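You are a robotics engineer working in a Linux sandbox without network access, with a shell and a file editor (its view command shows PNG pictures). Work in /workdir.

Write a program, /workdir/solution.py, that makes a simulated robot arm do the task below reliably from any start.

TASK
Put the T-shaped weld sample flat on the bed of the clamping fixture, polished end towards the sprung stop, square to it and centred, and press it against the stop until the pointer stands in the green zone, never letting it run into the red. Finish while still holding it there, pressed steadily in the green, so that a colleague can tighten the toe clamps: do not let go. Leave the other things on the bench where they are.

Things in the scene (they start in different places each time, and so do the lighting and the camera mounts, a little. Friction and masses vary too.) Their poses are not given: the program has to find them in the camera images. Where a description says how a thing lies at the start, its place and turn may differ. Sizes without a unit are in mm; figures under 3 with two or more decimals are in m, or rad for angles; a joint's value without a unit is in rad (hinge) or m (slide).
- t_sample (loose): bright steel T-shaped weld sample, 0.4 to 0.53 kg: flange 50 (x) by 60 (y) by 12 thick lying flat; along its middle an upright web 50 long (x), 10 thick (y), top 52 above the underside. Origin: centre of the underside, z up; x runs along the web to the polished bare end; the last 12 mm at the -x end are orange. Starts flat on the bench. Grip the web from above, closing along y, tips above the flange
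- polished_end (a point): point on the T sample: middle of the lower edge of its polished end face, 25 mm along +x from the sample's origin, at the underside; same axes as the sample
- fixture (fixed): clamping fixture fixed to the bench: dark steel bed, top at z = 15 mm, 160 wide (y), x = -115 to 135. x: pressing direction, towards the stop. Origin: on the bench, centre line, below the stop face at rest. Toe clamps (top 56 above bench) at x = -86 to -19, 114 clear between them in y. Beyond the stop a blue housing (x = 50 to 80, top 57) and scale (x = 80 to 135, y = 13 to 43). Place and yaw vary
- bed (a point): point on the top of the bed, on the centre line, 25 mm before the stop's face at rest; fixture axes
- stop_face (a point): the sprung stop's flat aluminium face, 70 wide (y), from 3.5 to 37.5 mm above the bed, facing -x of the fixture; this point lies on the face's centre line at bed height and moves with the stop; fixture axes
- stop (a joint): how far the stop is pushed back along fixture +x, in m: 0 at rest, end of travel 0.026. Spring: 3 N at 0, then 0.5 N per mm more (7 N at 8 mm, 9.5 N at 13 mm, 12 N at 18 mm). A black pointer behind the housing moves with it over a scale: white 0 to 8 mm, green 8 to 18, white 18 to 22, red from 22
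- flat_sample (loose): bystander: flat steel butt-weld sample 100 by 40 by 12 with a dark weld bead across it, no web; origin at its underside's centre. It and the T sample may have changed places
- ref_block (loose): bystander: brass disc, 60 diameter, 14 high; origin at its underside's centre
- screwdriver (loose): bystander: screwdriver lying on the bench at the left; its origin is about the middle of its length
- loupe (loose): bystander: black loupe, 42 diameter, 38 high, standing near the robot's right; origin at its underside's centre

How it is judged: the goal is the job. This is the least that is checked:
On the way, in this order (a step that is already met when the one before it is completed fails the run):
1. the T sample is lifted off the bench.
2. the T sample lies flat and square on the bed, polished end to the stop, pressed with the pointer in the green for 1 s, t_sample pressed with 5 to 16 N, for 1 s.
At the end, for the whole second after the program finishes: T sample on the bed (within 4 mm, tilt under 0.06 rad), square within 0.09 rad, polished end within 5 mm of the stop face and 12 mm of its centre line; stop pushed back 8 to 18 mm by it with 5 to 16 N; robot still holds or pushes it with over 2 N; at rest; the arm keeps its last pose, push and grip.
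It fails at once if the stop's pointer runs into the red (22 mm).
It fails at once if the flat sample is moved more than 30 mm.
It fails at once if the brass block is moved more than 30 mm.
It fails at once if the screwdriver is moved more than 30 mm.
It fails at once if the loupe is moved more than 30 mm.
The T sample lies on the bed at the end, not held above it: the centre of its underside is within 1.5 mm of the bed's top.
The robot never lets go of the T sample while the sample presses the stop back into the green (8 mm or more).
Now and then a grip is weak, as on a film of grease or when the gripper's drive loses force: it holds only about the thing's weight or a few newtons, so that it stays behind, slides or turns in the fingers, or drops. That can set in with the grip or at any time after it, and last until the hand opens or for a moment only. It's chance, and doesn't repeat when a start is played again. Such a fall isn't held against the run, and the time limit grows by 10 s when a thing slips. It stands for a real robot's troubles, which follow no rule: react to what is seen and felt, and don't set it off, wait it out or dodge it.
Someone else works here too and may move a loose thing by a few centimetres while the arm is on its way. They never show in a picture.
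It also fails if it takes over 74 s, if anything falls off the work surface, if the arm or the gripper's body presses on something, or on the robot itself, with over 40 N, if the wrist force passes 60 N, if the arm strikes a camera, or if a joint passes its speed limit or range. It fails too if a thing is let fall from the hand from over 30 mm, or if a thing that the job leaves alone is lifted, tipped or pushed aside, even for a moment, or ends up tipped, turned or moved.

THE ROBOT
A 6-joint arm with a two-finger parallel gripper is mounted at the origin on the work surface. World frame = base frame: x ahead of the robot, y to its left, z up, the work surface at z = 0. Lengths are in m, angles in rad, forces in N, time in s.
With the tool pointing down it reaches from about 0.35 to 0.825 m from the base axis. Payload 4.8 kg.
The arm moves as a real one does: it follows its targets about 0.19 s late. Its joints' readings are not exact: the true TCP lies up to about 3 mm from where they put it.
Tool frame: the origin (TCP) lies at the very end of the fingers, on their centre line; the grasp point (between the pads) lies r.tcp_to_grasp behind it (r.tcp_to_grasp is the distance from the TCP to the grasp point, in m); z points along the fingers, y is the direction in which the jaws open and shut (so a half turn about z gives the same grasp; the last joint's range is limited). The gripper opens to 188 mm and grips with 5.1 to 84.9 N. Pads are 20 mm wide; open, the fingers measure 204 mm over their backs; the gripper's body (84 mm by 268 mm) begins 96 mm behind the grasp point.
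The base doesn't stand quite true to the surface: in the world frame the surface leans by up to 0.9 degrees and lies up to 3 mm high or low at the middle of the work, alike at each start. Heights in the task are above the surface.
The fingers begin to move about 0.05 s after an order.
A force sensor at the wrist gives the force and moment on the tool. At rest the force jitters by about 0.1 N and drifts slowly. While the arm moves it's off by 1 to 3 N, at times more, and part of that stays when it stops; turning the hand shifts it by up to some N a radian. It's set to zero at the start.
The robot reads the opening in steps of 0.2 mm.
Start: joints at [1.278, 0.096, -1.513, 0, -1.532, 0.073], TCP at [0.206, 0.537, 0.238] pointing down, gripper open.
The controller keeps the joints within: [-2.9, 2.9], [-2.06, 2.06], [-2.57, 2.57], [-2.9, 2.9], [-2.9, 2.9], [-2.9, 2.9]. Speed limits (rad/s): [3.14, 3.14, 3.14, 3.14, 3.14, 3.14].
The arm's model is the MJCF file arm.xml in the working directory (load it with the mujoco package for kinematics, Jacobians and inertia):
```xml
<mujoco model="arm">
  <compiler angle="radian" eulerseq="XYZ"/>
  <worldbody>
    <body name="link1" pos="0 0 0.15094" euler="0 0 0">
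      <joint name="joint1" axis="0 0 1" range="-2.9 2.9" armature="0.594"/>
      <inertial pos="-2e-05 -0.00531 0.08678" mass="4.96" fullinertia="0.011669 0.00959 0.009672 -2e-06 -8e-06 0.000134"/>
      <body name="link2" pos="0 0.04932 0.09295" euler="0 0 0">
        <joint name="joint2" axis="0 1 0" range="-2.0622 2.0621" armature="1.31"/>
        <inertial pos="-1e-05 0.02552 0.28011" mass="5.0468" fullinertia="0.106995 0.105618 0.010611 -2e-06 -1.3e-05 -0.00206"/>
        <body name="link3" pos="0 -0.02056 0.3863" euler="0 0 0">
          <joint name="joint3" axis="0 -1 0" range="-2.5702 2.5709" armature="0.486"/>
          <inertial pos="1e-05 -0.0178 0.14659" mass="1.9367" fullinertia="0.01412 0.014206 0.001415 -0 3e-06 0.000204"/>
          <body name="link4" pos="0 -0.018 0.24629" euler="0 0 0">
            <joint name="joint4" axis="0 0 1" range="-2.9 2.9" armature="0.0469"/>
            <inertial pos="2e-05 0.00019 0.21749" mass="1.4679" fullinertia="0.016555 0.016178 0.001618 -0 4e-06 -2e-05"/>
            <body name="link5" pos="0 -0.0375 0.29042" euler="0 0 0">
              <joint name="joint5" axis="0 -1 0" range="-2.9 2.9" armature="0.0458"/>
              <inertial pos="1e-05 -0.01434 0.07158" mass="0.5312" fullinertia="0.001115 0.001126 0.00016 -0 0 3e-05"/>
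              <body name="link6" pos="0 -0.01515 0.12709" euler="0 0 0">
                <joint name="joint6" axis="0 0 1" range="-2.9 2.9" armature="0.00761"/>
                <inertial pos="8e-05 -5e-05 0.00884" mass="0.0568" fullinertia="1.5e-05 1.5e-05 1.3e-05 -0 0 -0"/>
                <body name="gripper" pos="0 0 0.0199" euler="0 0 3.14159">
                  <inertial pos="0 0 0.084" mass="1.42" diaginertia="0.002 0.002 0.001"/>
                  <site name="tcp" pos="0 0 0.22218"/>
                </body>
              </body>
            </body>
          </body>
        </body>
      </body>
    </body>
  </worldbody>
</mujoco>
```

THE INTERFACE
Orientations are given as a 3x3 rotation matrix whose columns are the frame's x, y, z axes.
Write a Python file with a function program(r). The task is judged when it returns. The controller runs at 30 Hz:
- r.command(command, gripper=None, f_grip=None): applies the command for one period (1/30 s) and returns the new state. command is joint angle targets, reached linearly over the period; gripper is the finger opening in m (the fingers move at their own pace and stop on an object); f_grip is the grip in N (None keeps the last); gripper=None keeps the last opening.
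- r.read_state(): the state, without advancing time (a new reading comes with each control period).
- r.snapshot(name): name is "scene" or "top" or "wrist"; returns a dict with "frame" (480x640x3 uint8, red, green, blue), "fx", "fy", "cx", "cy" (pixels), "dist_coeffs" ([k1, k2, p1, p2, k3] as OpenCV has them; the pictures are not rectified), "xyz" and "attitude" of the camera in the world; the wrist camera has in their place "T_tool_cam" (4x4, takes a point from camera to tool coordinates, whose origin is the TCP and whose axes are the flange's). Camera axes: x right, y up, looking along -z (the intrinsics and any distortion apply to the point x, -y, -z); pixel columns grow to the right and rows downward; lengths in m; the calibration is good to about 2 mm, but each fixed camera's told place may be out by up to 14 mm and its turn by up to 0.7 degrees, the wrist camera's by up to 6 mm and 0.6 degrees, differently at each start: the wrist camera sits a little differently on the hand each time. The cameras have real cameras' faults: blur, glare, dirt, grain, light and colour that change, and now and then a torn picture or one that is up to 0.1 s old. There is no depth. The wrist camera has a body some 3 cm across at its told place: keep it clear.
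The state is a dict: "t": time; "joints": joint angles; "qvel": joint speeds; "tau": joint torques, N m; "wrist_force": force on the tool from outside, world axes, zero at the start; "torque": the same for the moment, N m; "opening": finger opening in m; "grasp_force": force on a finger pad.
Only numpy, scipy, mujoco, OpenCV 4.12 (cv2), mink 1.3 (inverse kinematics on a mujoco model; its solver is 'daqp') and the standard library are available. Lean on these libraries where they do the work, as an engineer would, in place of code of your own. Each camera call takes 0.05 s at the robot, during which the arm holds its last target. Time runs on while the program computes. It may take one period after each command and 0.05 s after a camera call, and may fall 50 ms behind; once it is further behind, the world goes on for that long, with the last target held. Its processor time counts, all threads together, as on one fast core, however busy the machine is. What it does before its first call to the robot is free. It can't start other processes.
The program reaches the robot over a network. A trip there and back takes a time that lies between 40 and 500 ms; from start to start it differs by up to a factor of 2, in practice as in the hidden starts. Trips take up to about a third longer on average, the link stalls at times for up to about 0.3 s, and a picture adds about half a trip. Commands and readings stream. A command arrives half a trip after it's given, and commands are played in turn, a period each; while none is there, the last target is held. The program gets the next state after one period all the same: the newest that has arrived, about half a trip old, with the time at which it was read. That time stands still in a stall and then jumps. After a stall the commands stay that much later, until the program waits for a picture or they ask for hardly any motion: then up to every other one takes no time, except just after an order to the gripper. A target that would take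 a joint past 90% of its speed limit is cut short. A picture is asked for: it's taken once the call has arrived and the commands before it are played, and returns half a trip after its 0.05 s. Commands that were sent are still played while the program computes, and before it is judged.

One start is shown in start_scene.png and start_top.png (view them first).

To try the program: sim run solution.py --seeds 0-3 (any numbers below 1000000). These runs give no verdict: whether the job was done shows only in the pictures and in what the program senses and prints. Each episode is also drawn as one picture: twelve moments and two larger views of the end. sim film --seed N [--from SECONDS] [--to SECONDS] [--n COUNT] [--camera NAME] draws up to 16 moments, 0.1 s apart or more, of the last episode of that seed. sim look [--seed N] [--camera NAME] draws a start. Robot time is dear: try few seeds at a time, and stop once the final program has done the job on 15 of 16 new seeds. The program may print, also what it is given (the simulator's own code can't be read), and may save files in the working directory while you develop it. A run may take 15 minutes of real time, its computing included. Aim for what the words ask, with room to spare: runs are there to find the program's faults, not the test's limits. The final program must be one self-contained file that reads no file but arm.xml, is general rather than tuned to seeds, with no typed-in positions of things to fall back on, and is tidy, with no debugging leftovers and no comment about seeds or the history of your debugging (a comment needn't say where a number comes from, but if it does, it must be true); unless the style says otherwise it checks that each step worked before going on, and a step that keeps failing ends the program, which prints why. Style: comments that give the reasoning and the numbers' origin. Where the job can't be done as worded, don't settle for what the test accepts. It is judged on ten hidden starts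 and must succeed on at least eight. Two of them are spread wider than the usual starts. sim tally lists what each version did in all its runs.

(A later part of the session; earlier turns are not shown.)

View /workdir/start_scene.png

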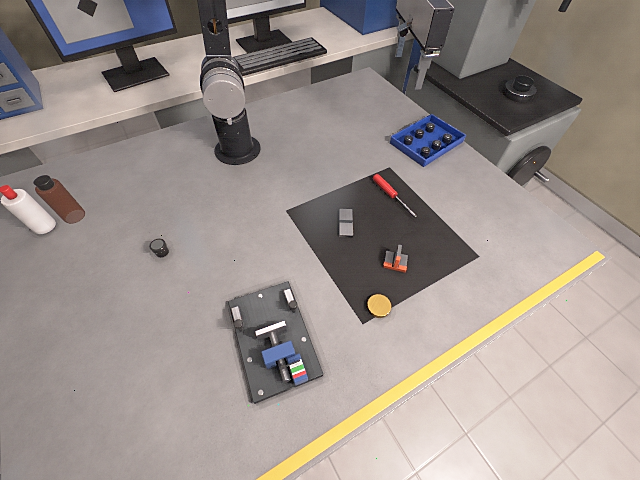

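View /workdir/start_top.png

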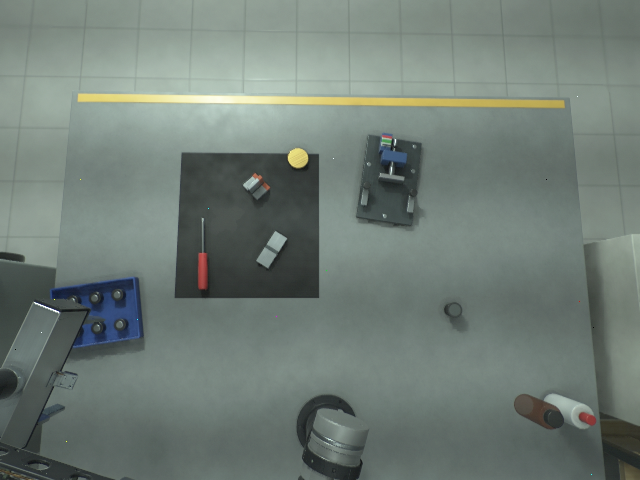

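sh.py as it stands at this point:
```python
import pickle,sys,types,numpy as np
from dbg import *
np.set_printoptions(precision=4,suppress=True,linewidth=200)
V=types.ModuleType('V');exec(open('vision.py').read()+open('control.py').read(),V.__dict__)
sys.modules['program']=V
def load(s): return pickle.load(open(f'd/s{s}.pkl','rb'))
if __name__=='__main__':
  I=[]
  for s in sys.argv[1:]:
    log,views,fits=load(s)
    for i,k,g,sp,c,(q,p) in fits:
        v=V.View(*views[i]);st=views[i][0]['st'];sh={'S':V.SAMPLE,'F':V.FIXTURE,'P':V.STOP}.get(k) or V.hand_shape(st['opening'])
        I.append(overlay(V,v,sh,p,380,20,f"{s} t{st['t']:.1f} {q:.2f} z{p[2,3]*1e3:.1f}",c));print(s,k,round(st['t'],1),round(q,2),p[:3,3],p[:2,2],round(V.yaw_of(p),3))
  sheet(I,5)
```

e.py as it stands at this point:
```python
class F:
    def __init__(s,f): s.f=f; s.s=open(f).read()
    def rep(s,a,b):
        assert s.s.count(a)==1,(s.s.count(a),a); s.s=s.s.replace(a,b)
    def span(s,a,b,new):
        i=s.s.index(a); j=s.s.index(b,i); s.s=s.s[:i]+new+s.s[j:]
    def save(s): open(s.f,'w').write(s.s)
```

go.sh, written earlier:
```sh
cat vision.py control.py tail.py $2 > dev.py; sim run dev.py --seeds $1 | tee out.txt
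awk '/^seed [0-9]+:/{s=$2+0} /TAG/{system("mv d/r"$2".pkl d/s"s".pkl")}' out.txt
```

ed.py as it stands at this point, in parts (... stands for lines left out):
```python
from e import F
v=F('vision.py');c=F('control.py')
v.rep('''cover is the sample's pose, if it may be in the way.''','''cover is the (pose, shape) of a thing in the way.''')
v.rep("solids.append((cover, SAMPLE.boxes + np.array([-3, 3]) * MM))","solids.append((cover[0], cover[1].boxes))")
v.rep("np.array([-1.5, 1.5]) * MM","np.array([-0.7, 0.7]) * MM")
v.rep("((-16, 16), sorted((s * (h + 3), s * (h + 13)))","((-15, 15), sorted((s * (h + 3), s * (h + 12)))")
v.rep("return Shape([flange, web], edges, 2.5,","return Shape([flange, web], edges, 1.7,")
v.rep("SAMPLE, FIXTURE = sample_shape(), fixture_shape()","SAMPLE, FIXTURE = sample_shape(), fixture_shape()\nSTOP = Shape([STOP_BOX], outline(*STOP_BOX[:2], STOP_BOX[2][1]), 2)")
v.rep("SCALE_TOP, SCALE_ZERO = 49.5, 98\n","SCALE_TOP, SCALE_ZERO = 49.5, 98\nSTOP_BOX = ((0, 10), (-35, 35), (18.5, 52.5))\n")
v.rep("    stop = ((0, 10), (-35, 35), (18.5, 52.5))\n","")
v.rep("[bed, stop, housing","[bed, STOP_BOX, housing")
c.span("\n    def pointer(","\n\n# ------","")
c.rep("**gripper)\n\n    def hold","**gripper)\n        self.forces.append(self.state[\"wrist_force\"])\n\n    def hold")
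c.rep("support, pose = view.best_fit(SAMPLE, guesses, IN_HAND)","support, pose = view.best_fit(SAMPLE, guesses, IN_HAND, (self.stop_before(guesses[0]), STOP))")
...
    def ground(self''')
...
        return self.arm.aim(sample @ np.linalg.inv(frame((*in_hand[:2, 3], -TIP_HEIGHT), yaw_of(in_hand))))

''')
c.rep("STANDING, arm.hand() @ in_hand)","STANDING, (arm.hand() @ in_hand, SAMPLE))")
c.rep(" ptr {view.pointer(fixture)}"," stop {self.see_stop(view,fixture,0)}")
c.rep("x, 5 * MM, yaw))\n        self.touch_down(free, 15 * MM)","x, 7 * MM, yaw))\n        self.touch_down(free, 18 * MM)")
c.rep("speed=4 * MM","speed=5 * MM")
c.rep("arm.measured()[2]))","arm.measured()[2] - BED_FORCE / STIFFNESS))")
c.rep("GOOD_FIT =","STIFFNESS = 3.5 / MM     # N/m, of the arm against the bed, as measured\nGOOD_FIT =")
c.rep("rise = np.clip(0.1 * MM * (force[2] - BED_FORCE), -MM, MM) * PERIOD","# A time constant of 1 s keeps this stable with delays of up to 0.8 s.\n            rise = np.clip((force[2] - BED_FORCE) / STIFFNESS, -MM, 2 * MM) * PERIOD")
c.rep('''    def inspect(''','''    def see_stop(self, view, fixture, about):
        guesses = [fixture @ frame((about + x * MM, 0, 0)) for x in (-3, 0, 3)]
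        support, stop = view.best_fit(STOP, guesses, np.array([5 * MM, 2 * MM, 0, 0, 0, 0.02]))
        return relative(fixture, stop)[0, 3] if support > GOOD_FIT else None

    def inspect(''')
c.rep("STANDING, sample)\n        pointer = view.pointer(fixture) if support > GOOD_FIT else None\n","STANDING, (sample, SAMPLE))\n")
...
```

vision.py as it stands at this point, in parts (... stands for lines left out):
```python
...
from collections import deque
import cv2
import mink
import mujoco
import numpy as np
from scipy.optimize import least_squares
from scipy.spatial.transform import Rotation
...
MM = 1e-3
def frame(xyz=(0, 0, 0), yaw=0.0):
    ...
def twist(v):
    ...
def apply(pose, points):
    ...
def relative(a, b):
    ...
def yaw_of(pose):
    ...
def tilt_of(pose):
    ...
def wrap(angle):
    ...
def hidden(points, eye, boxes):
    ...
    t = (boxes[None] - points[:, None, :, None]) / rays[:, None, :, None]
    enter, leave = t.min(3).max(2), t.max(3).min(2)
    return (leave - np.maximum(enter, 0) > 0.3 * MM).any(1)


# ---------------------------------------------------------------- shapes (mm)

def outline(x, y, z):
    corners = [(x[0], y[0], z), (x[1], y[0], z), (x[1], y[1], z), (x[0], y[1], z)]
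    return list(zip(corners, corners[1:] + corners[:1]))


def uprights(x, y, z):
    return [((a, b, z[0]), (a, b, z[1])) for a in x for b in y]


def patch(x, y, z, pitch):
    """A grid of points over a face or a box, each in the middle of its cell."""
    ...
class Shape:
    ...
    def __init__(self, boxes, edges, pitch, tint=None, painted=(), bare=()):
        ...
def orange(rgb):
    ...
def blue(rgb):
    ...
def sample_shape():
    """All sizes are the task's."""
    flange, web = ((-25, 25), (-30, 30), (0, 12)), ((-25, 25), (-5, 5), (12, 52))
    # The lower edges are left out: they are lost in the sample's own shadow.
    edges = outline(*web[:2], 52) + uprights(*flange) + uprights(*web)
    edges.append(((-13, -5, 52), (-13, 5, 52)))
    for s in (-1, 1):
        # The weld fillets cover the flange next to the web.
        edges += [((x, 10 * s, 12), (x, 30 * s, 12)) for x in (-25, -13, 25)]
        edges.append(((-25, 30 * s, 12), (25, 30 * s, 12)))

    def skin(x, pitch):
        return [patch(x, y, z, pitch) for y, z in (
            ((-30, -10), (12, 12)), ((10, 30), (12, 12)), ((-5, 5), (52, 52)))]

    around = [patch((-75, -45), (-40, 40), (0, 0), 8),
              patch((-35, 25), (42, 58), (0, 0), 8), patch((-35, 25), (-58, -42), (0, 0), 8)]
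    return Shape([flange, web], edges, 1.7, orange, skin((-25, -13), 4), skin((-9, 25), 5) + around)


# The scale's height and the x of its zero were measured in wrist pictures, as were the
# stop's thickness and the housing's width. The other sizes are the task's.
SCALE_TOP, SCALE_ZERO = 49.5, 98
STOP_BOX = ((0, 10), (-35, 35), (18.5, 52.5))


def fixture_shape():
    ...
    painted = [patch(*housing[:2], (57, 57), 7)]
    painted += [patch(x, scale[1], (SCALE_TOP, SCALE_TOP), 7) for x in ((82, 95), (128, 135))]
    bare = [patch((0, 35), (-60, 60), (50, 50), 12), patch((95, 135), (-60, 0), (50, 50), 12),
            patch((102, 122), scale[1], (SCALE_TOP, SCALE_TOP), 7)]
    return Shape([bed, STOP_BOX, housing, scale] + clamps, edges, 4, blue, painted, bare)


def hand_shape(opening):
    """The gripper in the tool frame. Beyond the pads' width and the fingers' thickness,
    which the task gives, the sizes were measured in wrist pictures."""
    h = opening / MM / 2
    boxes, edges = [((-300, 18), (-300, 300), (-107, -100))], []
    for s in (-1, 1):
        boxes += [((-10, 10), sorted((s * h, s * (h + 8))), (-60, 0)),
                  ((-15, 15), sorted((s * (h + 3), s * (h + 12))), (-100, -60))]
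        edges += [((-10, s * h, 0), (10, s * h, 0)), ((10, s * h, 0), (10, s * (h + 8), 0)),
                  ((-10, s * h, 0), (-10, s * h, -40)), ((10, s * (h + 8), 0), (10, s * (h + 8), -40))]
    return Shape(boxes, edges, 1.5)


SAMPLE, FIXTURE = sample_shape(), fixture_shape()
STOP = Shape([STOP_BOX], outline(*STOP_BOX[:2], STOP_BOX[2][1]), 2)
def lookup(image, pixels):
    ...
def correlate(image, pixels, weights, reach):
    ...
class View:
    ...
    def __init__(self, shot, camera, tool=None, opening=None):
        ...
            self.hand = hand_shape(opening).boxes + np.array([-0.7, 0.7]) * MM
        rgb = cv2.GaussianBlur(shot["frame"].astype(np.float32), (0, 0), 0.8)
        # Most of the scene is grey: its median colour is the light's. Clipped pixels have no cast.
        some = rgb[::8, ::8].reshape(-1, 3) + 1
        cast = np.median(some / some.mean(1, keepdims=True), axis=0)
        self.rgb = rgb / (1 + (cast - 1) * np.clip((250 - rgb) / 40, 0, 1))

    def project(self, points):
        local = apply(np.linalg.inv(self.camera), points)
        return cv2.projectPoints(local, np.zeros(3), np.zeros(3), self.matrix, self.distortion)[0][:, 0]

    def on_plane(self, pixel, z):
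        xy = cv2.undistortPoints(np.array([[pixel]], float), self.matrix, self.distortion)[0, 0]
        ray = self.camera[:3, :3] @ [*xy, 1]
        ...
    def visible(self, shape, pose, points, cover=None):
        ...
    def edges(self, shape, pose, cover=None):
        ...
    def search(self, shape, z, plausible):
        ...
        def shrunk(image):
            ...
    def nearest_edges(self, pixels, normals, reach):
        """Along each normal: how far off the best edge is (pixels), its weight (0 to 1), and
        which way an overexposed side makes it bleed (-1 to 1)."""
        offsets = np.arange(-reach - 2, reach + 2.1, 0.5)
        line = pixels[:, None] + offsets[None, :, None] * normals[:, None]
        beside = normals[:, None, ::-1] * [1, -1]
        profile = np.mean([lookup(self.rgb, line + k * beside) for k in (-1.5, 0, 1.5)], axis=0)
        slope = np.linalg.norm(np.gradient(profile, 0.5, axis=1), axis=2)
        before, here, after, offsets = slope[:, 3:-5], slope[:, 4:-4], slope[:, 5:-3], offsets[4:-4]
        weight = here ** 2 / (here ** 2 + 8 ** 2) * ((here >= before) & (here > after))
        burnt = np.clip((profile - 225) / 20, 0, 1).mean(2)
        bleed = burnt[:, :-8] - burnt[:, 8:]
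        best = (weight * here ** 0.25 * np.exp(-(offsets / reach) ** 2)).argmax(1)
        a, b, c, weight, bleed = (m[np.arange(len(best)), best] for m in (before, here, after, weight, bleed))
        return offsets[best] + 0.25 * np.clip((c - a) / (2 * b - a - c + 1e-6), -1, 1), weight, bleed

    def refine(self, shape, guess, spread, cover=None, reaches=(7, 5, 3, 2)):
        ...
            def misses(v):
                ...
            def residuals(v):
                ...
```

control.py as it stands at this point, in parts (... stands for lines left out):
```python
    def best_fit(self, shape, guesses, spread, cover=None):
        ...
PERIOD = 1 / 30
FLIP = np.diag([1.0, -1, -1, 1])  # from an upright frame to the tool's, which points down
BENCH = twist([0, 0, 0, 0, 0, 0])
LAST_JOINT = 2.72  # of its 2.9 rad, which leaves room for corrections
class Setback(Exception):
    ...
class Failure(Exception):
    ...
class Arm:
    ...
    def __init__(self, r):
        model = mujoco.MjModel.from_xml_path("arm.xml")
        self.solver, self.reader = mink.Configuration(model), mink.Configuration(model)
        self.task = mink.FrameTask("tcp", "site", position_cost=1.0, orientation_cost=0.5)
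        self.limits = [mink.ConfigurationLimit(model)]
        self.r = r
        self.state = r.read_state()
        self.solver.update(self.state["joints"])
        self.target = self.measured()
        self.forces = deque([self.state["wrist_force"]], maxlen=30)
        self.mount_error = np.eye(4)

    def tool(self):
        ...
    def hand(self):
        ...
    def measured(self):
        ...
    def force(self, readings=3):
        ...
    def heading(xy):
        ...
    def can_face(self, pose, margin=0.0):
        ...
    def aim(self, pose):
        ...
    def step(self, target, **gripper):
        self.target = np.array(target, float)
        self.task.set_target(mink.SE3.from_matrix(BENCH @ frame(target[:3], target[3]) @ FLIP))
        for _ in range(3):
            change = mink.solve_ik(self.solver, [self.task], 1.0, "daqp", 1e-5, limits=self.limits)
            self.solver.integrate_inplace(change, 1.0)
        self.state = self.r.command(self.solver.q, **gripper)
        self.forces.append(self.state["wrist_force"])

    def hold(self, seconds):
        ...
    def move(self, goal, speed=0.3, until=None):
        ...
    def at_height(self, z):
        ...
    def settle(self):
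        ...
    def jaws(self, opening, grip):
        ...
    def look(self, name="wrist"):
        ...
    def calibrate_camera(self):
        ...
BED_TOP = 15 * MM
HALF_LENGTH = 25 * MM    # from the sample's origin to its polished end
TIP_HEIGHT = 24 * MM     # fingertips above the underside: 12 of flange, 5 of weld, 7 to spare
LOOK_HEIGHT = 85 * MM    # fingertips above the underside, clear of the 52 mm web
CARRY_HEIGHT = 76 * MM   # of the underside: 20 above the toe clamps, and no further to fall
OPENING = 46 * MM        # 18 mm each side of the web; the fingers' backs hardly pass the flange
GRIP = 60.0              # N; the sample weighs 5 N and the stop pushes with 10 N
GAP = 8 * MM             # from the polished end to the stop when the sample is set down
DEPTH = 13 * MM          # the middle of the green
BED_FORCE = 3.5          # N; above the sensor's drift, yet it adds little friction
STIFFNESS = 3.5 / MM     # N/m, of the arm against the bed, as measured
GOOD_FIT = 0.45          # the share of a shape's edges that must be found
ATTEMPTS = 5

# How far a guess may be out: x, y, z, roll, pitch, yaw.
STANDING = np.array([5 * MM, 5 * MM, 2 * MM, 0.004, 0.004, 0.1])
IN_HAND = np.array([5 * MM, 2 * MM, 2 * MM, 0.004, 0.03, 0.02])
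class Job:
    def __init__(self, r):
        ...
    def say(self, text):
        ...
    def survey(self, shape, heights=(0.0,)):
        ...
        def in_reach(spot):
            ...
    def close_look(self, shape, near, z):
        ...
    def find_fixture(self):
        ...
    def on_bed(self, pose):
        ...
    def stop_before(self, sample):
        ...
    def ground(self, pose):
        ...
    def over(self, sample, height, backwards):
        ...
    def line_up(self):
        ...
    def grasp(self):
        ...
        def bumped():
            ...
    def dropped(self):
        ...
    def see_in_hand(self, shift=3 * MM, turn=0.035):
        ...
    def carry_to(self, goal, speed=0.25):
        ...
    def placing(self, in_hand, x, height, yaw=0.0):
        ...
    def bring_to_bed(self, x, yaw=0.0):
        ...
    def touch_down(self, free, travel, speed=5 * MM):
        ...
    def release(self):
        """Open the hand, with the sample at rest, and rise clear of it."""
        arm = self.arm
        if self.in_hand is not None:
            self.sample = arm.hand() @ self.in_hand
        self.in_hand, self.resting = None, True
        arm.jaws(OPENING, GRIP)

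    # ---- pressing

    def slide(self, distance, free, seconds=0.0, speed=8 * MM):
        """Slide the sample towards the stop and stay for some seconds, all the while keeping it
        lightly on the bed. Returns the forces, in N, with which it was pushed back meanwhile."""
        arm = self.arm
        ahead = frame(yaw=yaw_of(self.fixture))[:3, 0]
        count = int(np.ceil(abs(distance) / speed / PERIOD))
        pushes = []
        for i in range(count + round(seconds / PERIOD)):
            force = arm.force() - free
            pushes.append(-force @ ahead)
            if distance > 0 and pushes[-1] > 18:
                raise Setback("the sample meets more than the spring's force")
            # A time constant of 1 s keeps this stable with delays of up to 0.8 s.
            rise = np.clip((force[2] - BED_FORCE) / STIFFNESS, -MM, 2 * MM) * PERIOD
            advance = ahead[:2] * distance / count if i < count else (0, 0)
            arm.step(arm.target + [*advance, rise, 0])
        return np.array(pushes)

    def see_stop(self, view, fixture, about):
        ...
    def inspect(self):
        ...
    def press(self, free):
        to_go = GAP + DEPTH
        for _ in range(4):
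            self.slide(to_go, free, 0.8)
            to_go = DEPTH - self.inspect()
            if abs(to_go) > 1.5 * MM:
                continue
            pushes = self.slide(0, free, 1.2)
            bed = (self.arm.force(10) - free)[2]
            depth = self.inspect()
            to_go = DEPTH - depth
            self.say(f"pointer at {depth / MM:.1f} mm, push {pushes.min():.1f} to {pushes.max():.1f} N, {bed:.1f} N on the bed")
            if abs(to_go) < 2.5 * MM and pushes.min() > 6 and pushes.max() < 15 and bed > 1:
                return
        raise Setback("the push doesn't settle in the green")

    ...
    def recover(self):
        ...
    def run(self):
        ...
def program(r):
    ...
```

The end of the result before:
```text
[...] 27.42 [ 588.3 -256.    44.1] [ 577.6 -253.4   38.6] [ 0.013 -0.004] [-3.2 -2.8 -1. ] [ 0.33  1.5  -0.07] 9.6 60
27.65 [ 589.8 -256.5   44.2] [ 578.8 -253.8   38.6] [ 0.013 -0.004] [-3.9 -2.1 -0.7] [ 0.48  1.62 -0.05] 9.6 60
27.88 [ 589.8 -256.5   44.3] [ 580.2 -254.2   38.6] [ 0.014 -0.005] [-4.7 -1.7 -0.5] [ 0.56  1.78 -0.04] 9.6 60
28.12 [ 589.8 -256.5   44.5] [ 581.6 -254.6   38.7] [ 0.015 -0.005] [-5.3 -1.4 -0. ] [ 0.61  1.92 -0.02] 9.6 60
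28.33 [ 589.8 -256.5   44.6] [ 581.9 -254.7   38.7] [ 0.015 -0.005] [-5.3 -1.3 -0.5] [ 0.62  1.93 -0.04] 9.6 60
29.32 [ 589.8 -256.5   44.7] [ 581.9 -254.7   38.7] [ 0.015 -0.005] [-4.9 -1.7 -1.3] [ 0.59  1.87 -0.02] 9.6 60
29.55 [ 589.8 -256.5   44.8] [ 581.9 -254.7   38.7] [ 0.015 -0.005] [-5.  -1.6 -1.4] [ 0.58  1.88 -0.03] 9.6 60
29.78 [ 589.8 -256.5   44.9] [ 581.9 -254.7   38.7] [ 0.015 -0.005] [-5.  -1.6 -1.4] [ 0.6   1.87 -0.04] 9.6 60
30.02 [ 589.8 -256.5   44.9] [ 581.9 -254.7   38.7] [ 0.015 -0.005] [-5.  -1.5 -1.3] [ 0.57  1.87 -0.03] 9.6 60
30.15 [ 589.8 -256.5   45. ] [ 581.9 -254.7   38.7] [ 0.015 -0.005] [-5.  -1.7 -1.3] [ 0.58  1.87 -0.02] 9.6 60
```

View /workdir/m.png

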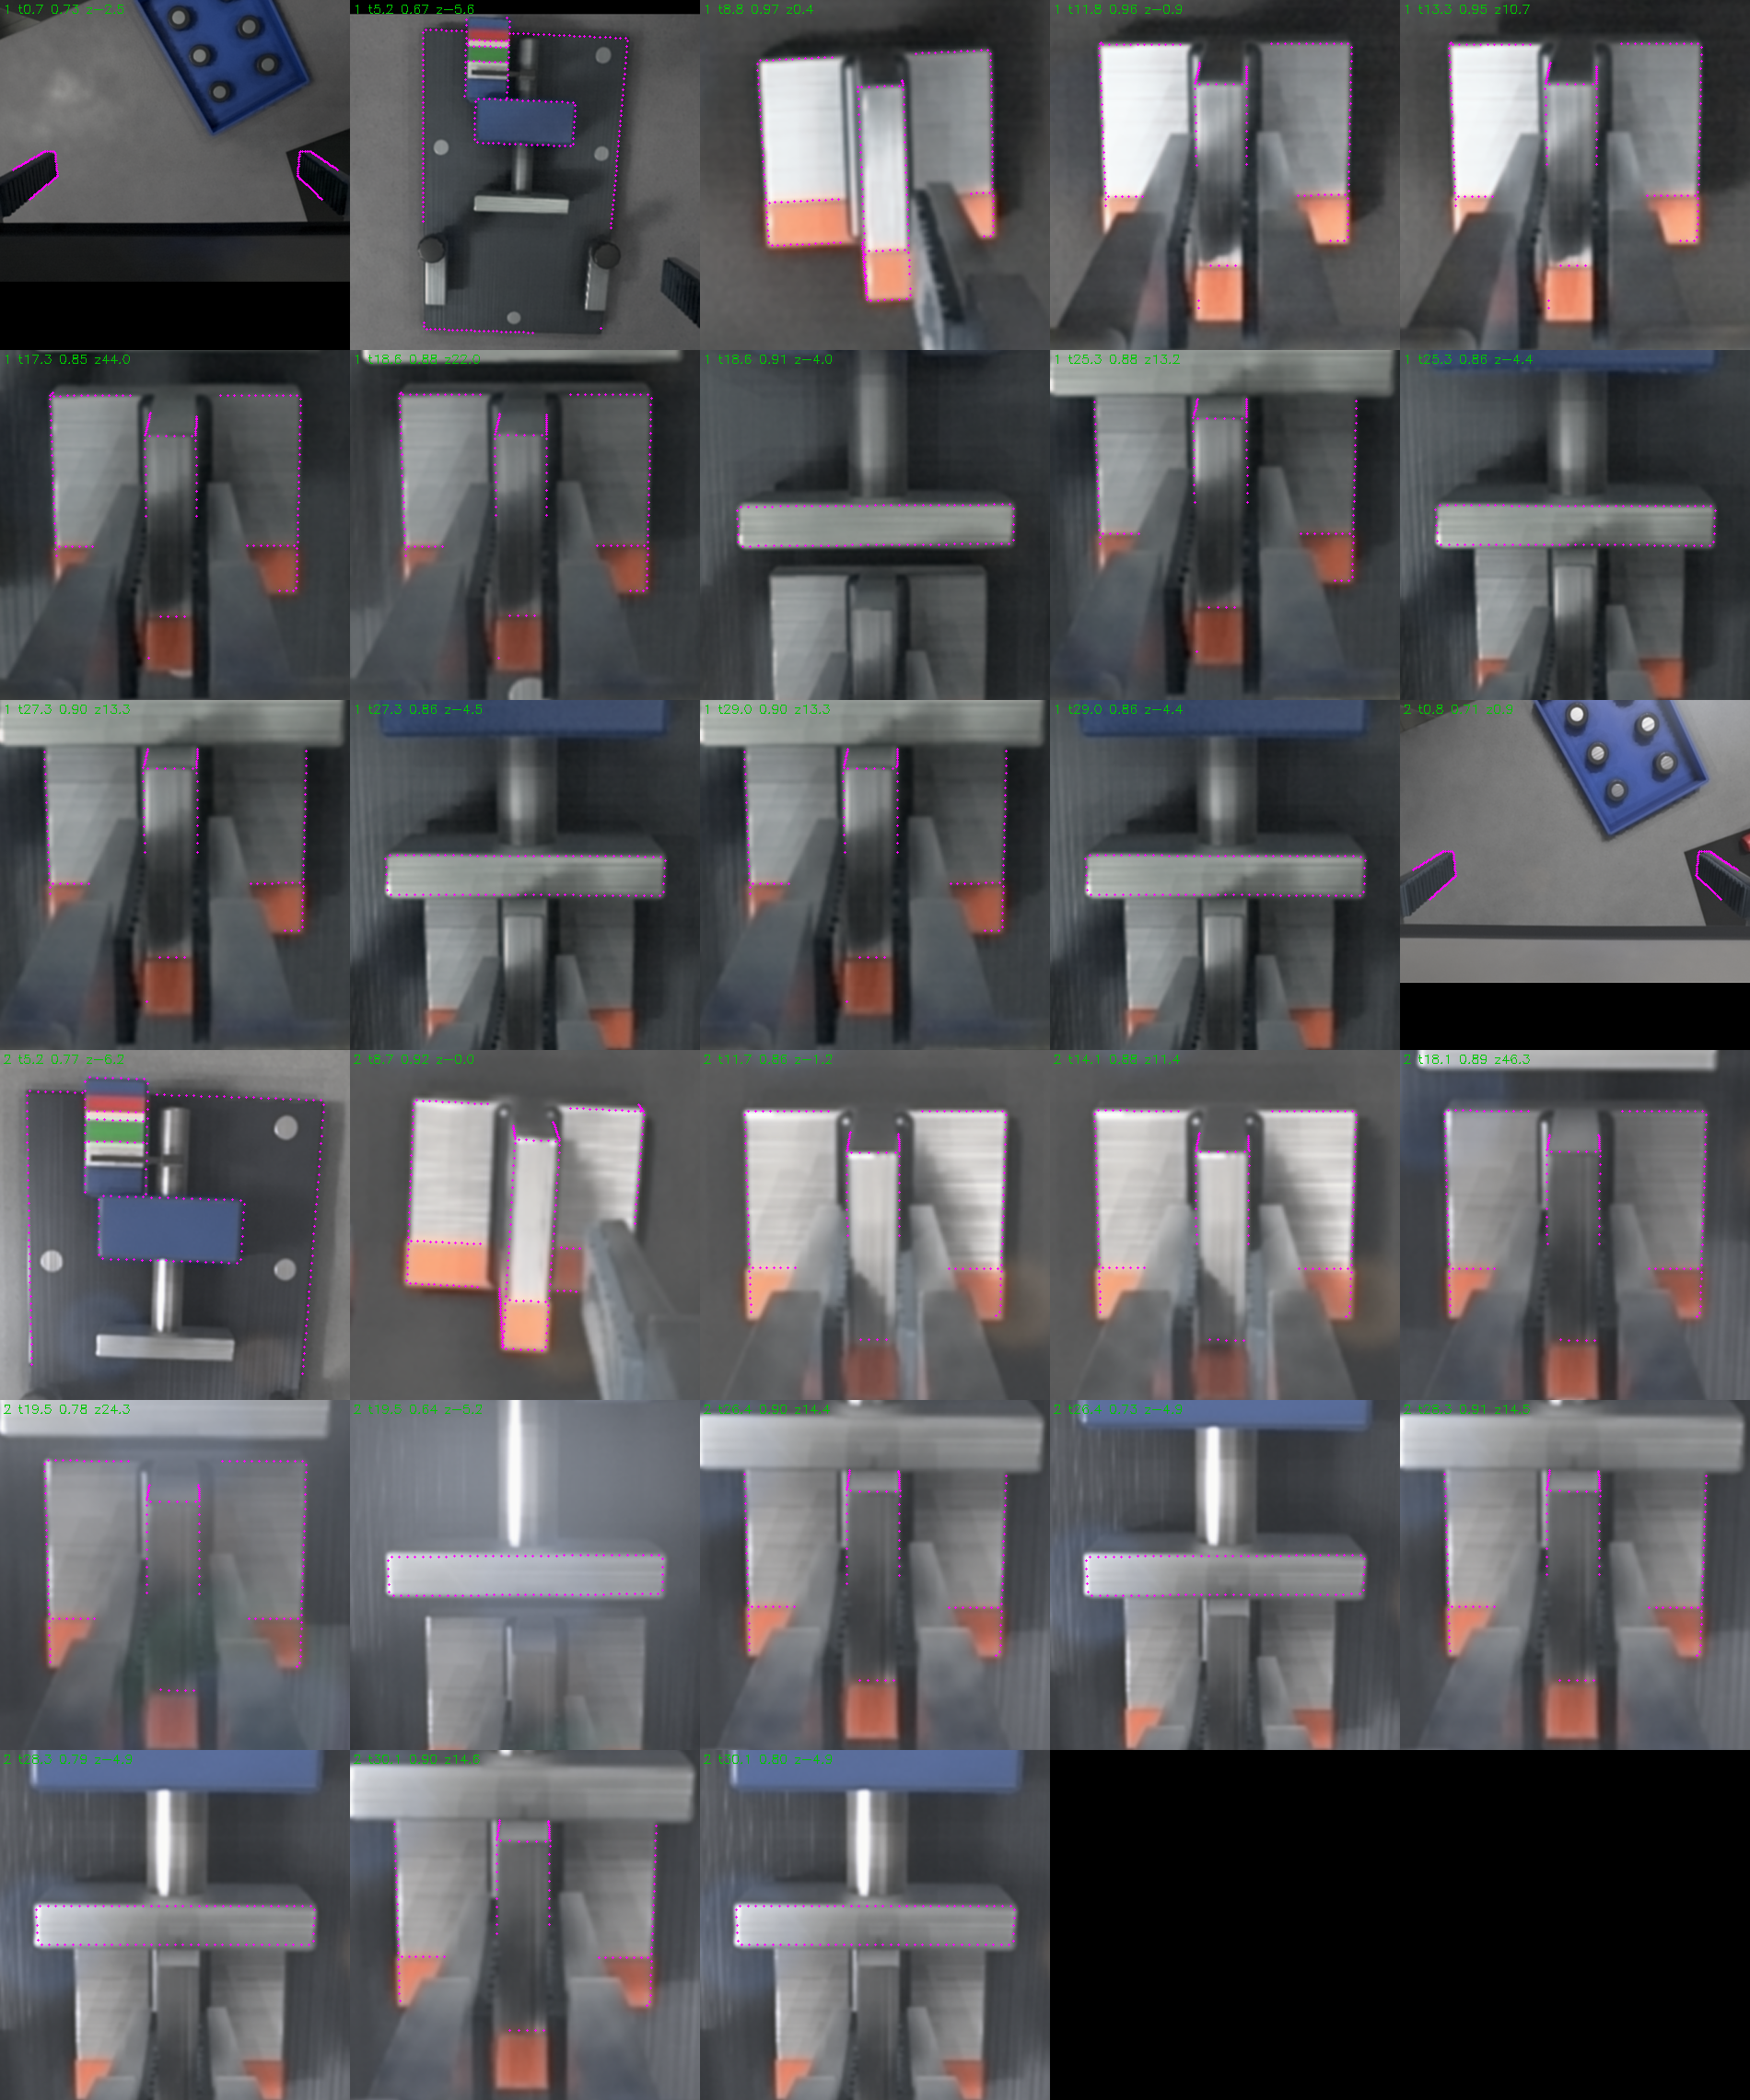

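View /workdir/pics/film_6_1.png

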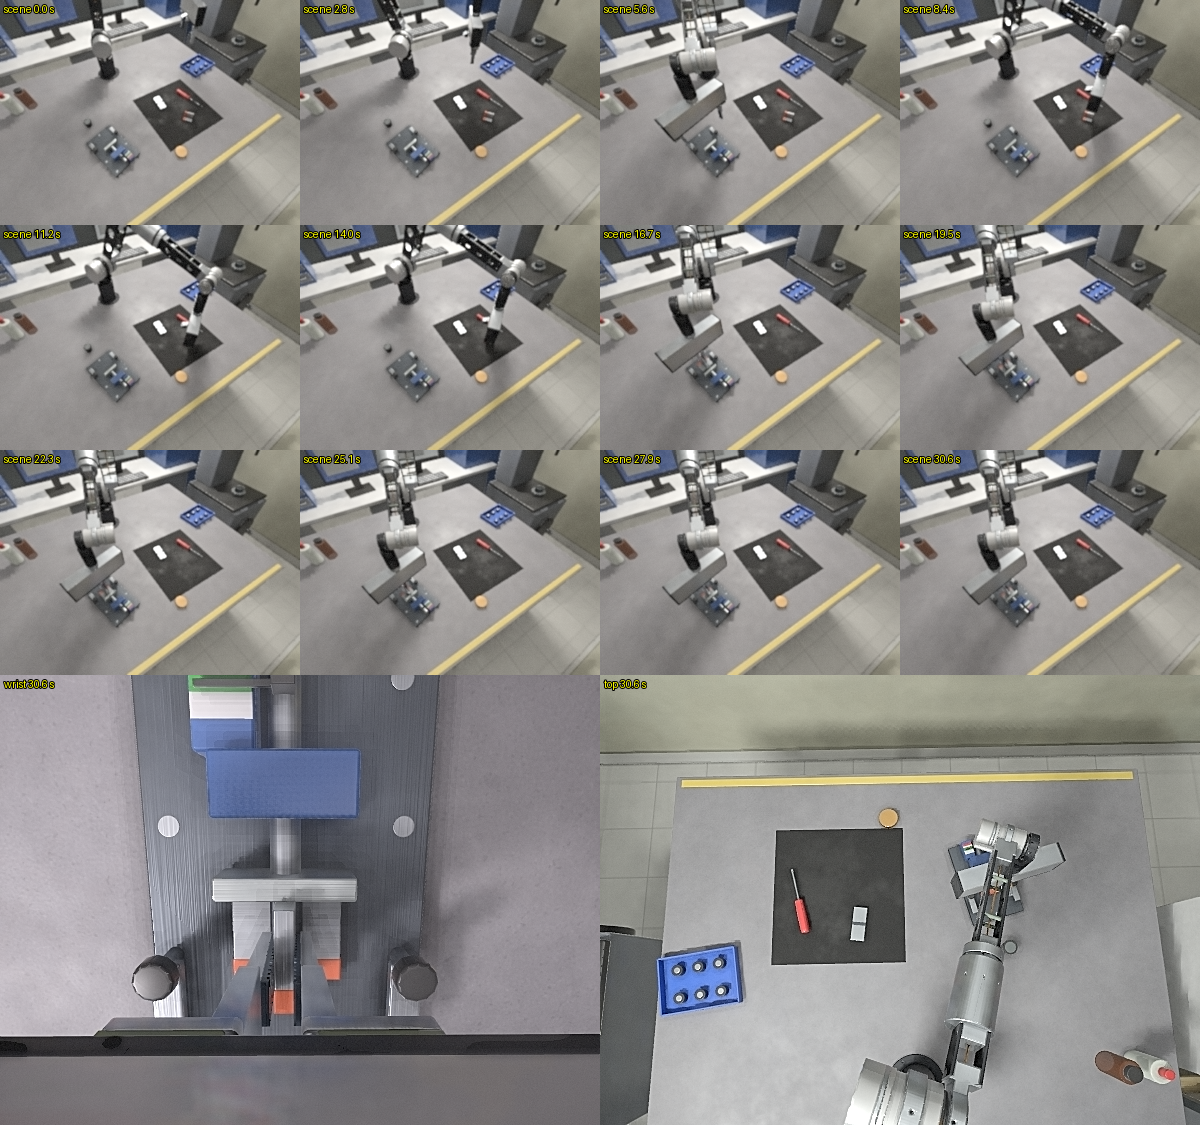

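```bash
cd /workdir; cat > cal.py <<'E'
from sh import *
acc={}
def prof(v,p,pts):
    return V.lookup(v.rgb,v.project(V.apply(p,pts.reshape(-1,3)*1e-3)).reshape(*pts.shape[:2],2)).mean(1)
L={'bedL':(1,80,(0,100),15),'bedR':(1,-80,(0,100),15),'bedF':(0,135,(-70,-10),15),'hL':(1,35,(54,76),57),'hR':(1,-35,(54,76),57),'hB':(0,50,(-30,-12),57),'hF':(0,80,(-30,-12),57),
'sL':(1,43,(100,120),49.5),'sR':(1,13,(104,120),49.5),'g0':(0,106,(16,40),49.5),'g1':(0,116,(16,40),49.5),'w0':(0,95,(39,42),49.5),'stB':(0,0,(-30,30),52.5),'stF':(0,10,(12,30),52.5),'stL':(1,35,(2,8),52.5),'stR':(1,-35,(2,8),52.5),
'bL0':(0,39,(64,68),15.5),'bL1':(0,51,(64,68),15.5),'bLa':(1,60,(43,47),15.5),'bLb':(1,72,(43,47),15.5),'bRa':(1,-60,(43,47),15.5),'bRb':(1,-72,(43,47),15.5)}
for s in sys.argv[1:]:
    log,views,fits=load(s);p0=[f for f in fits if f[1]=='F'][0]
    for i in (p0[0],[f for f in fits if f[1]=='P'][0][0]):
        v=V.View(*views[i]);p=p0[5][1];g=V.frame((*p[:2,3],-.001),V.yaw_of(p))
        q,p=v.refine(V.FIXTURE,g,np.array([.005,.005,0,0,0,.1]));print(q)
        for n,(ax,c,rg,z) in L.items():
            t=np.arange(-2.5,2.6,.1)+c;P=np.zeros((len(t),10,3));P[...,ax]=t[:,None];P[...,1-ax]=np.linspace(*rg,10);P[...,2]=z
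            g=np.linalg.norm(np.gradient(prof(v,p,P),axis=0),axis=1);w=np.maximum(g-.7*g.max(),0)+1e-9;acc.setdefault(n,[]).append(np.average(t,weights=w))
for n in acc: print(n,np.round(acc[n],1),np.median(acc[n]).round(1))
E
python cal.py 0 1 2
```

```text
0.643627
0.5122488
0.527633
0.42987454
0.56520754
0.41753897
bedL [80.1 77.6 80.1 80.1 78.6 78.8] 79.4
bedR [-77.9 -80.  -77.6 -77.8 -78.8 -78.4] -78.2
bedF [135.1 136.4 134.8 134.7 135.2 133.2] 135.0
hL [34.6 35.8 34.3 34.6 35.1 35.2] 34.9
hR [-33.2 -34.2 -32.6 -32.8 -32.8 -32.6] -32.8
hB [52.1 50.  51.3 48.7 51.1 51.4] 51.2
hF [80.5 79.4 80.3 80.3 80.7 80. ] 80.3
sL [42.8 43.6 42.4 41.6 42.9 42. ] 42.6
sR [14.8 11.  14.6 14.5 15.  12.5] 14.5
g0 [105.9 103.5 105.5 105.7 105.7 108.5] 105.7
g1 [115.1 118.5 115.3 115.6 115.5 115.9] 115.5
w0 [94.6 93.1 94.5 93.5 94.7 93.2] 94.0
stB [2.3 1.3 2.3 2.1 1.5 0.9] 1.8
stF [12.5 12.4 12.4 12.4 12.4 11.9] 12.4
stL [35.7 32.9 35.  34.9 36.5 36.6] 35.3
stR [-33.4 -35.8 -33.7 -33.6 -33.  -33. ] -33.5
bL0 [40.1 39.8 40.1 39.5 40.3 39.6] 39.9
bL1 [52.2 51.1 51.7 51.2 51.6 51. ] 51.4
bLa [60.1 57.5 59.9 60.1 60.5 60.7] 60.1
bLb [71.7 69.5 71.4 71.7 72.3 72.2] 71.7
bRa [-57.9 -60.3 -58.4 -57.9 -58.1 -58. ] -58.0
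bRb [-69.7 -71.6 -69.7 -69.6 -69.9 -69.8] -69.7
```

```bash
cd /workdir; cat > ed.py <<'E'
from e import F
v=F('vision.py');c=F('control.py')
v.span("def outline(","def uprights",'''def loop(corners):
    return list(zip(corners, corners[1:] + corners[:1]))


def outline(box, bevel=0.0):
    """The edges of a box's top face."""
    (x0, x1), (y0, y1) = np.array(box[:2]) + [bevel, -bevel]
    return loop([(x, y, box[2][1]) for x, y in ((x0, y0), (x1, y0), (x1, y1), (x0, y1))])


def circle(x, y, z, radius):
    return loop([(x + radius * np.cos(a), y + radius * np.sin(a), z) for a in np.radians(range(0, 360, 36))])


''')
v.rep("outline(*web[:2], 52)","outline(web)")
v.span("# The scale's height","def hand_shape",'''# Measured in wrist pictures, as the task doesn't give them: the stop's thickness, the
# housing's width, the scale's height and zero, the bolt heads and the bevel on all edges.
SCALE_TOP, SCALE_ZERO, BEVEL = 49.5, 97, 0.9
STOP_BOX = ((0, 12), (-35, 35), (18.5, 52.5))
BOLTS = ((45, 65), (45, -65), (120, -60))


def fixture_shape():
    bed = ((-115, 135), (-80, 80), (0, 15))
    housing = ((50, 80), (-35, 35), (15, 57))
    scale = ((80, 135), (13, 43), (15, SCALE_TOP))
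    clamps = [((-86, -19), y, (15, 56)) for y in ((-80, -57), (57, 80))]
    # The stop moves, so it is a shape of its own.
    edges = outline(bed, BEVEL) + outline(housing, BEVEL) + outline(scale, BEVEL)[:3]
    edges += [((SCALE_ZERO + x, 14, SCALE_TOP), (SCALE_ZERO + x, 42, SCALE_TOP)) for x in (8, 18, 22)]
    for x, y in BOLTS:
        edges += circle(x, y, 15.5, 6)
    painted = [patch(*housing[:2], (57, 57), 7)]
    painted += [patch(x, scale[1], (SCALE_TOP, SCALE_TOP), 7) for x in ((82, 93), (127, 134))]
    bare = [patch((0, 35), (-60, 60), (50, 50), 12), patch((95, 135), (-60, 0), (50, 50), 12),
            patch((102, 122), scale[1], (SCALE_TOP, SCALE_TOP), 7)]
    return Shape([bed, STOP_BOX, housing, scale] + clamps, edges, 4, blue, painted, bare)


''')
v.rep("outline(*STOP_BOX[:2], STOP_BOX[2][1])","outline(STOP_BOX, BEVEL)")
v.rep("\n    def project(","        # An edge of this slope, in grey levels a pixel, counts half: less in a dark picture.\n        self.faint = np.clip(np.median(some) / 20, 4, 8)\n\n    def project(")
v.rep("here ** 2 + 8 ** 2","here ** 2 + self.faint ** 2")
c.rep("        self.mount_error = np.eye(4)\n","        self.mount_error = np.eye(4)\n        self.lean = np.zeros(3)  # rotation vector that makes up for the wrist's give under load\n")
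c.rep("        self.task.set_target(mink.SE3.from_matrix(BENCH @ frame(target[:3], target[3]) @ FLIP))","        pose = twist([*target[:3], *self.lean]) @ frame(yaw=target[3])\n        self.task.set_target(mink.SE3.from_matrix(BENCH @ pose @ FLIP))")
c.rep("GAP = 8 * MM ","GAP = 14 * MM")
c.rep("BED_FORCE = 3.5          # N; above the sensor's drift, yet it adds little friction","BED_FORCE = 4.5          # N; about the sample's weight, well above the sensor's drift")
c.rep("arm.measured()[2] - BED_FORCE / STIFFNESS))","arm.measured()[2]))")
c.rep("-MM, 2 * MM) * PERIOD\n","-MM, 4 * MM) * PERIOD\n            arm.lean = np.clip(arm.lean + np.cross(arm.hand()[:3, 2], [0, 0, 1]) * 0.7 * PERIOD, -0.025, 0.025)\n")
c.rep("speed=8 * MM):","speed=10 * MM):")
c.rep("        to_go = GAP + DEPTH\n","        to_go = GAP + DEPTH + 3 * MM\n")
c.rep("        arm.jaws(OPENING, GRIP)\n","        arm.jaws(OPENING, GRIP)\n        arm.lean = np.zeros(3)\n")
v.save();c.save()
E
python ed.py; bash go.sh 3-7
```

```text
seed 3: ran (65.64 s, 5.61 s of it while the program computed)
  peaks (forces smoothed over 0.04 s; joint_speed as a share of its limit): {'wrist_N': 11.39, 'joint_speed': 0.65}; upsets: ['t_sample was moved 25 mm at 3.6 s']
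  printed:
     14.5 s  DBG hand 0.97 [ 0.1 -0.1 -0.1] [-0.004  0.001] [  3.    0.2 -25.6] 60
     14.5 s  gripped backwards: laying the sample down to change the grip
     16.5 s  DBG hand 0.97 [ 0.1 -0.1 -0.4] [0.    0.001] [  2.9   0.3 -26. ] 60
     20.0 s  DBG hand 0.86 [ 0.4 -0.2 -1.5] [-0.002  0.007] [  2.6   0.4 -27.1] 60
     21.6 s  DBG hand 0.88 [ 0.3 -0.1 -1.2] [0.    0.005] [  2.7   0.3 -26.8] 60
     21.6 s  DBG fix 0.93 [2.3 0.  0.2] [ 0.5927 -0.1148 -0.0017] [ 0.003 -0.01 ] stop -0.00039994820594240534
     24.2 s  DBG touch [ 0.5382 -0.1155  0.0389 -1.5134]
     32.6 s  DBG hand 0.88 [ 0.   0.2 -2. ] [-0.003 -0.004] [  3.    0.6 -26.4] 60
     32.6 s  gripped
     35.7 s  DBG hand 0.92 [-0.3 -0.2  0.1] [-0.     0.007] [  2.7   0.4 -26.2] 60
     35.7 s  DBG fix 0.89 [-1.4  0.2 -0.2] [ 0.5913 -0.1147 -0.0019] [ 0.009 -0.01 ] stop -0.00043301618800785965
     38.2 s  DBG touch [ 0.5502 -0.1178  0.0391  0.054 ]
     38.6 s  on the bed
     42.9 s  DBG hand 0.86 [-0.8 -0.3 -0.3] [0.001 0.007] [  2.2   0.2 -26.6] 60
     42.9 s  DBG end 0.92 [11.9  0.3 13.6] yaw 0.003 tilt [-0.006  0.006] ptr 0.012768136435821845
     44.8 s  DBG hand 0.88 [-1.6 -0.3 -0.4] [0.097 0.007] [  1.4   0.3 -26.8] 60
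     45.3 s  DBG hand 0.88 [-1.6 -0.3 -0.4] [0.098 0.008] [  1.4   0.3 -26.7] 60
     45.3 s  setback: the sample isn't where it should be in the fingers
     52.9 s  DBG hand 0.83 [-0.1  0.2 -0.3] [0.006 0.002] [  2.8   0.1 -27.2] 60
     52.9 s  gripped
     55.0 s  DBG hand 0.89 [0.3 0.1 0.5] [ 0.001 -0.001] [  3.1   0.2 -26.7] 60
     55.0 s  DBG fix 0.89 [-0. -0.  0.] [ 0.5913 -0.1148 -0.0018] [ 0.011 -0.01 ] stop -0.0004985604964798608
     57.5 s  DBG touch [ 0.5499 -0.1177  0.0391  0.0551]
     57.9 s  on the bed
     62.1 s  DBG hand 0.91 [-0.1 -0.  -0.2] [-0.002 -0.   ] [  2.6   0.1 -27.4] 60
     62.1 s  DBG end 0.92 [12.1 -0.  12.7] yaw -0.002 tilt [-0.001  0.014] ptr 0.01340808972603887
     64.0 s  DBG hand 0.88 [-0.1 -0.   0.1] [-0.002  0.   ] [  2.7   0.1 -27.1] 60
     64.0 s  DBG end 0.89 [12.7 -0.  12.9] yaw -0.002 tilt [-0.003  0.015] ptr 0.013829711086288351
     64.0 s  pointer at 13.8 mm, push 10.3 to 10.4 N, 2.7 N on the bed
     64.0 s  done: holding the sample in the green
    TAG 771063
seed 4: ran (85.03 s, 5.8 s of it while the program computed)
  peaks (forces smoothed over 0.04 s; joint_speed as a share of its limit): {'wrist_N': 11.3, 'joint_speed': 0.35}
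  printed:
     12.7 s  DBG hand 0.94 [ 0.4  0.5 -0.5] [-0.001  0.002] [  3.4   0.7 -24.5] 12
     12.7 s  gripped
     14.4 s  DBG hand 0.95 [ 0.4 -0.  -9.7] [ 0.001 -0.003] [  3.7   0.6 -34.2] 12
     15.0 s  DBG hand 0.96 [  0.3  -0.  -10. ] [ 0.    -0.003] [  3.6   0.7 -34.5] 12
     15.0 s  setback: the sample isn't where it should be in the fingers
     16.5 s  DBG touch [0.5548 0.2114 0.034  0.4851]
     22.4 s  DBG hand 0.95 [0.8 0.6 1.4] [ 0.008 -0.002] [  3.8   0.7 -22.3] 60
     22.4 s  gripped
     24.3 s  DBG hand 0.95 [-0.5  0.  -1.9] [0.    0.001] [  3.2   0.7 -24.2] 60
     28.5 s  DBG hand 0.87 [-1.7 -0.  -6.3] [-0.01   0.002] [  2.    0.7 -28.6] 60
     29.1 s  DBG hand 0.88 [-1.6 -0.  -5.9] [-0.01   0.002] [  2.1   0.7 -28.1] 60
     29.1 s  setback: the sample isn't where it should be in the fingers
     39.5 s  DBG hand 0.86 [ 0.2  0.5 -0.6] [-0.001  0.002] [  3.2   0.6 -28.9] 60
     39.5 s  gripped
     41.5 s  DBG hand 0.88 [0.  0.  0.1] [-0.     0.001] [  3.2   0.6 -28.8] 60
     41.5 s  DBG fix 0.93 [ 1.   0.2 -0.6] [ 0.6071 -0.2498 -0.0023] [ 0.005 -0.005] stop 0.0004032467265364121
     44.2 s  DBG touch [ 0.5664 -0.2405  0.039  -0.248 ]
     44.6 s  on the bed
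     48.8 s  DBG hand 0.95 [-1.1  0.1 -0.2] [ 0.091 -0.001] [  2.1   0.6 -29.1] 60
     49.4 s  DBG hand 0.95 [-1.2  0.1 -0.3] [ 0.092 -0.002] [  2.    0.6 -29.2] 60
     49.4 s  setback: the sample isn't where it should be in the fingers
     57.4 s  DBG hand 0.93 [ 0.2  0.6 -0.2] [0.002 0.002] [  3.1   0.6 -28.8] 60
     57.4 s  gripped
     59.3 s  DBG hand 0.90 [-0.2  0.1 -1. ] [-0.001  0.002] [  2.9   0.7 -29.9] 60
     59.3 s  DBG fix 0.90 [-0.2  0.  -0.1] [ 0.607  -0.2497 -0.0023] [ 0.007 -0.005] stop 0.0002875522672102756
     62.0 s  DBG touch [ 0.5666 -0.2408  0.0391 -0.2494]
     62.4 s  on the bed
     66.6 s  DBG hand 0.95 [-1.2  0.1 -0.6] [0.091 0.001] [  1.9   0.7 -29.5] 60
     67.2 s  DBG hand 0.96 [-0.5  0.  -0.5] [0.005 0.002] [  2.6   0.6 -29.3] 60
     67.2 s  DBG end 0.93 [12.1 -0.7 11.9] yaw -0.007 tilt [0.014 0.   ] ptr 0.014107780672585146
     69.0 s  DBG hand 0.94 [-1.2  0.1 -0.7] [0.091 0.001] [  1.9   0.7 -29.5] 60
     69.6 s  DBG hand 0.94 [-1.2  0.1 -0.7] [0.091 0.001] [  1.9   0.7 -29.5] 60
     69.6 s  setback: the sample isn't where it should be in the fingers
     77.9 s  DBG hand 0.94 [-0.1  0.2 -0.9] [ 0.002 -0.   ] [  2.9   0.6 -29.5] 24
     77.9 s  gripped
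     80.2 s  DBG hand 0.94 [ 3.3 -0.1 -8. ] [ 0.002 -0.001] [  6.2   0.6 -37.5] 24
     80.8 s  DBG hand 0.95 [ 3.4 -0.1 -8. ] [ 0.001 -0.001] [  6.2   0.6 -37.5] 24
     80.8 s  setback: the sample isn't where it should be in the fingers
     83.5 s  giving up: no success in 5 grips
    TAG 053806
seed 5: ran (30.05 s, 3.76 s of it while the program computed)
  peaks (forces smoothed over 0.04 s; joint_speed as a share of its limit): {'wrist_N': 11.26, 'joint_speed': 0.54}
  printed:
     12.8 s  DBG hand 0.92 [-1.1  0.  -1.5] [0.02  0.004] [  1.9  -0.3 -28.1] 60
     12.8 s  gripped
     14.5 s  DBG hand 0.89 [0.3 0.  0.3] [-0.022  0.002] [  2.3  -0.2 -27.7] 60
     17.9 s  DBG hand 0.94 [0.6 0.2 3.1] [-0.005 -0.003] [  2.6  -0.1 -25. ] 60
     19.3 s  DBG hand 0.95 [0.7 0.1 3.4] [-0.008 -0.002] [  2.7  -0.2 -24.7] 60
     19.3 s  DBG fix 0.94 [0.  0.2 0.6] [ 5.879e-01 -2.159e-01 -4.000e-04] [0.01 0.  ] stop -0.000674140819209162
     22.0 s  DBG touch [ 0.547  -0.2104  0.0385 -0.1283]
     22.4 s  on the bed
     26.6 s  DBG hand 0.94 [-0.9 -0.6 -2. ] [0.005 0.007] [  1.   -0.9 -30. ] 60
     26.6 s  DBG end 0.93 [10.7 -0.5  8.5] yaw 0.008 tilt [0.027 0.012] ptr 0.01357324485089066
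     28.4 s  DBG hand 0.95 [-0.8 -0.6 -2. ] [0.007 0.006] [  1.1  -0.9 -30.1] 60
     28.4 s  DBG end 0.91 [11.6 -0.6  8.4] yaw 0.008 tilt [0.028 0.012] ptr 0.014585917199900301
     28.4 s  pointer at 14.6 mm, push 10.1 to 10.4 N, 2.4 N on the bed
     28.4 s  done: holding the sample in the green
    TAG 769056
seed 6: ran (29.58 s, 3.09 s of it while the program computed)
  peaks (forces smoothed over 0.04 s; joint_speed as a share of its limit): {'wrist_N': 10.74, 'joint_speed': 0.46}
  printed:
     12.1 s  DBG hand 0.97 [ 0.2  0.1 -0.2] [0.001 0.001] [  3.4   0.5 -23.4] 60
     12.1 s  gripped
     13.7 s  DBG hand 0.93 [-0.1  0.  -0. ] [0.003 0.002] [  3.3   0.5 -23.5] 60
     17.7 s  DBG hand 0.96 [-1.  -0.2 -2.3] [-0.003  0.002] [  2.4   0.4 -25.7] 60
     19.0 s  DBG hand 0.95 [-0.8 -0.1 -1.9] [-0.004  0.001] [  2.6   0.4 -25.3] 60
     19.0 s  DBG fix 0.85 [ 0.6  0.3 -0.5] [ 0.5731 -0.195  -0.0009] [ 0.01  -0.005] stop -0.00010305784617159674
     21.7 s  DBG touch [ 0.532  -0.1926  0.0384 -0.0738]
     22.1 s  on the bed
     26.2 s  DBG hand 0.93 [-1.  -0.2 -1.2] [0.001 0.003] [  2.4   0.3 -24.7] 60
     26.2 s  DBG end 0.91 [12.4  0.4 14.4] yaw 0.001 tilt [ 0.002 -0.   ] ptr 0.013448899412770747
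     28.0 s  DBG hand 0.92 [-1.1 -0.2 -1.7] [0.001 0.002] [  2.3   0.3 -25.1] 60
     28.0 s  DBG end 0.88 [12.5  0.4 13.9] yaw 0.002 tilt [ 0. -0.] ptr 0.013631732338474799
     28.0 s  pointer at 13.6 mm, push 9.8 to 9.9 N, 3.9 N on the bed
     28.0 s  done: holding the sample in the green
    TAG 617108
seed 7: ran (40.45 s, 3.78 s of it while the program computed)
  peaks (forces smoothed over 0.04 s; joint_speed as a share of its limit): {'wrist_N': 11.61, 'joint_speed': 0.65}
  printed:
     10.6 s  DBG hand 0.94 [-1.3 -0.4 -0.5] [-0.001 -0.009] [  4.2   0.6 -29.2] 60
     10.6 s  gripped backwards: laying the sample down to change the grip
     13.0 s  DBG hand 0.91 [-0.2  0.   0.9] [ 0.001 -0.002] [  4.5   0.5 -28.3] 60
     16.3 s  DBG hand 0.92 [-0.8 -0.1  3.7] [-0.     0.005] [  5.    0.7 -25.5] 60
     17.6 s  DBG hand 0.92 [-0.7 -0.2  3.7] [-0.001  0.006] [  5.    0.8 -25.4] 60
     17.6 s  DBG fix 0.93 [ 0.9 -0.2  1.5] [ 0.5163 -0.0874 -0.0009] [0.006 0.003] stop -0.00015933563640577116
     19.9 s  DBG touch [ 0.4622 -0.0841  0.0391  1.4221]
     27.5 s  DBG hand 0.97 [ 0.   0.6 -1.3] [-0.005 -0.003] [  3.    0.5 -26.3] 60
     27.5 s  gripped
     30.3 s  DBG hand 0.86 [ 0.1  0.1 -1. ] [0.007 0.004] [  3.1   0.6 -27.3] 60
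     30.3 s  DBG fix 0.94 [-0.1  0.8 -0.1] [ 0.5163 -0.0866 -0.0011] [0.015 0.001] stop -0.0005037614533765608
     32.6 s  DBG touch [ 0.475  -0.0807  0.0391 -0.1581]
     33.0 s  on the bed
     37.1 s  DBG hand 0.84 [-0.7 -0.  -0.4] [0.003 0.   ] [  2.3   0.5 -26.7] 60
     37.1 s  DBG end 0.88 [11.1  0.2 13.1] yaw 0.006 tilt [-0.013  0.003] ptr 0.012071657074044947
     38.8 s  DBG hand 0.85 [-0.8 -0.  -0.4] [0.008 0.002] [  2.2   0.5 -26.7] 60
     38.8 s  DBG end 0.91 [12.3  0.1 13. ] yaw 0.001 tilt [-0.011  0.004] ptr 0.013379907059908557
     38.8 s  pointer at 13.4 mm, push 9.0 to 9.9 N, 1.2 N on the bed
     38.8 s  done: holding the sample in the green
    TAG 696880
seed 3 drawn, picture: /workdir/pics/film_11_3.png
seed 4 drawn, picture: /workdir/pics/film_11_4.png
seed 5 drawn, picture: /workdir/pics/film_11_5.png
seed 6 drawn, picture: /workdir/pics/film_11_6.png
seed 7 drawn, picture: /workdir/pics/film_11_7.png
5 run
```

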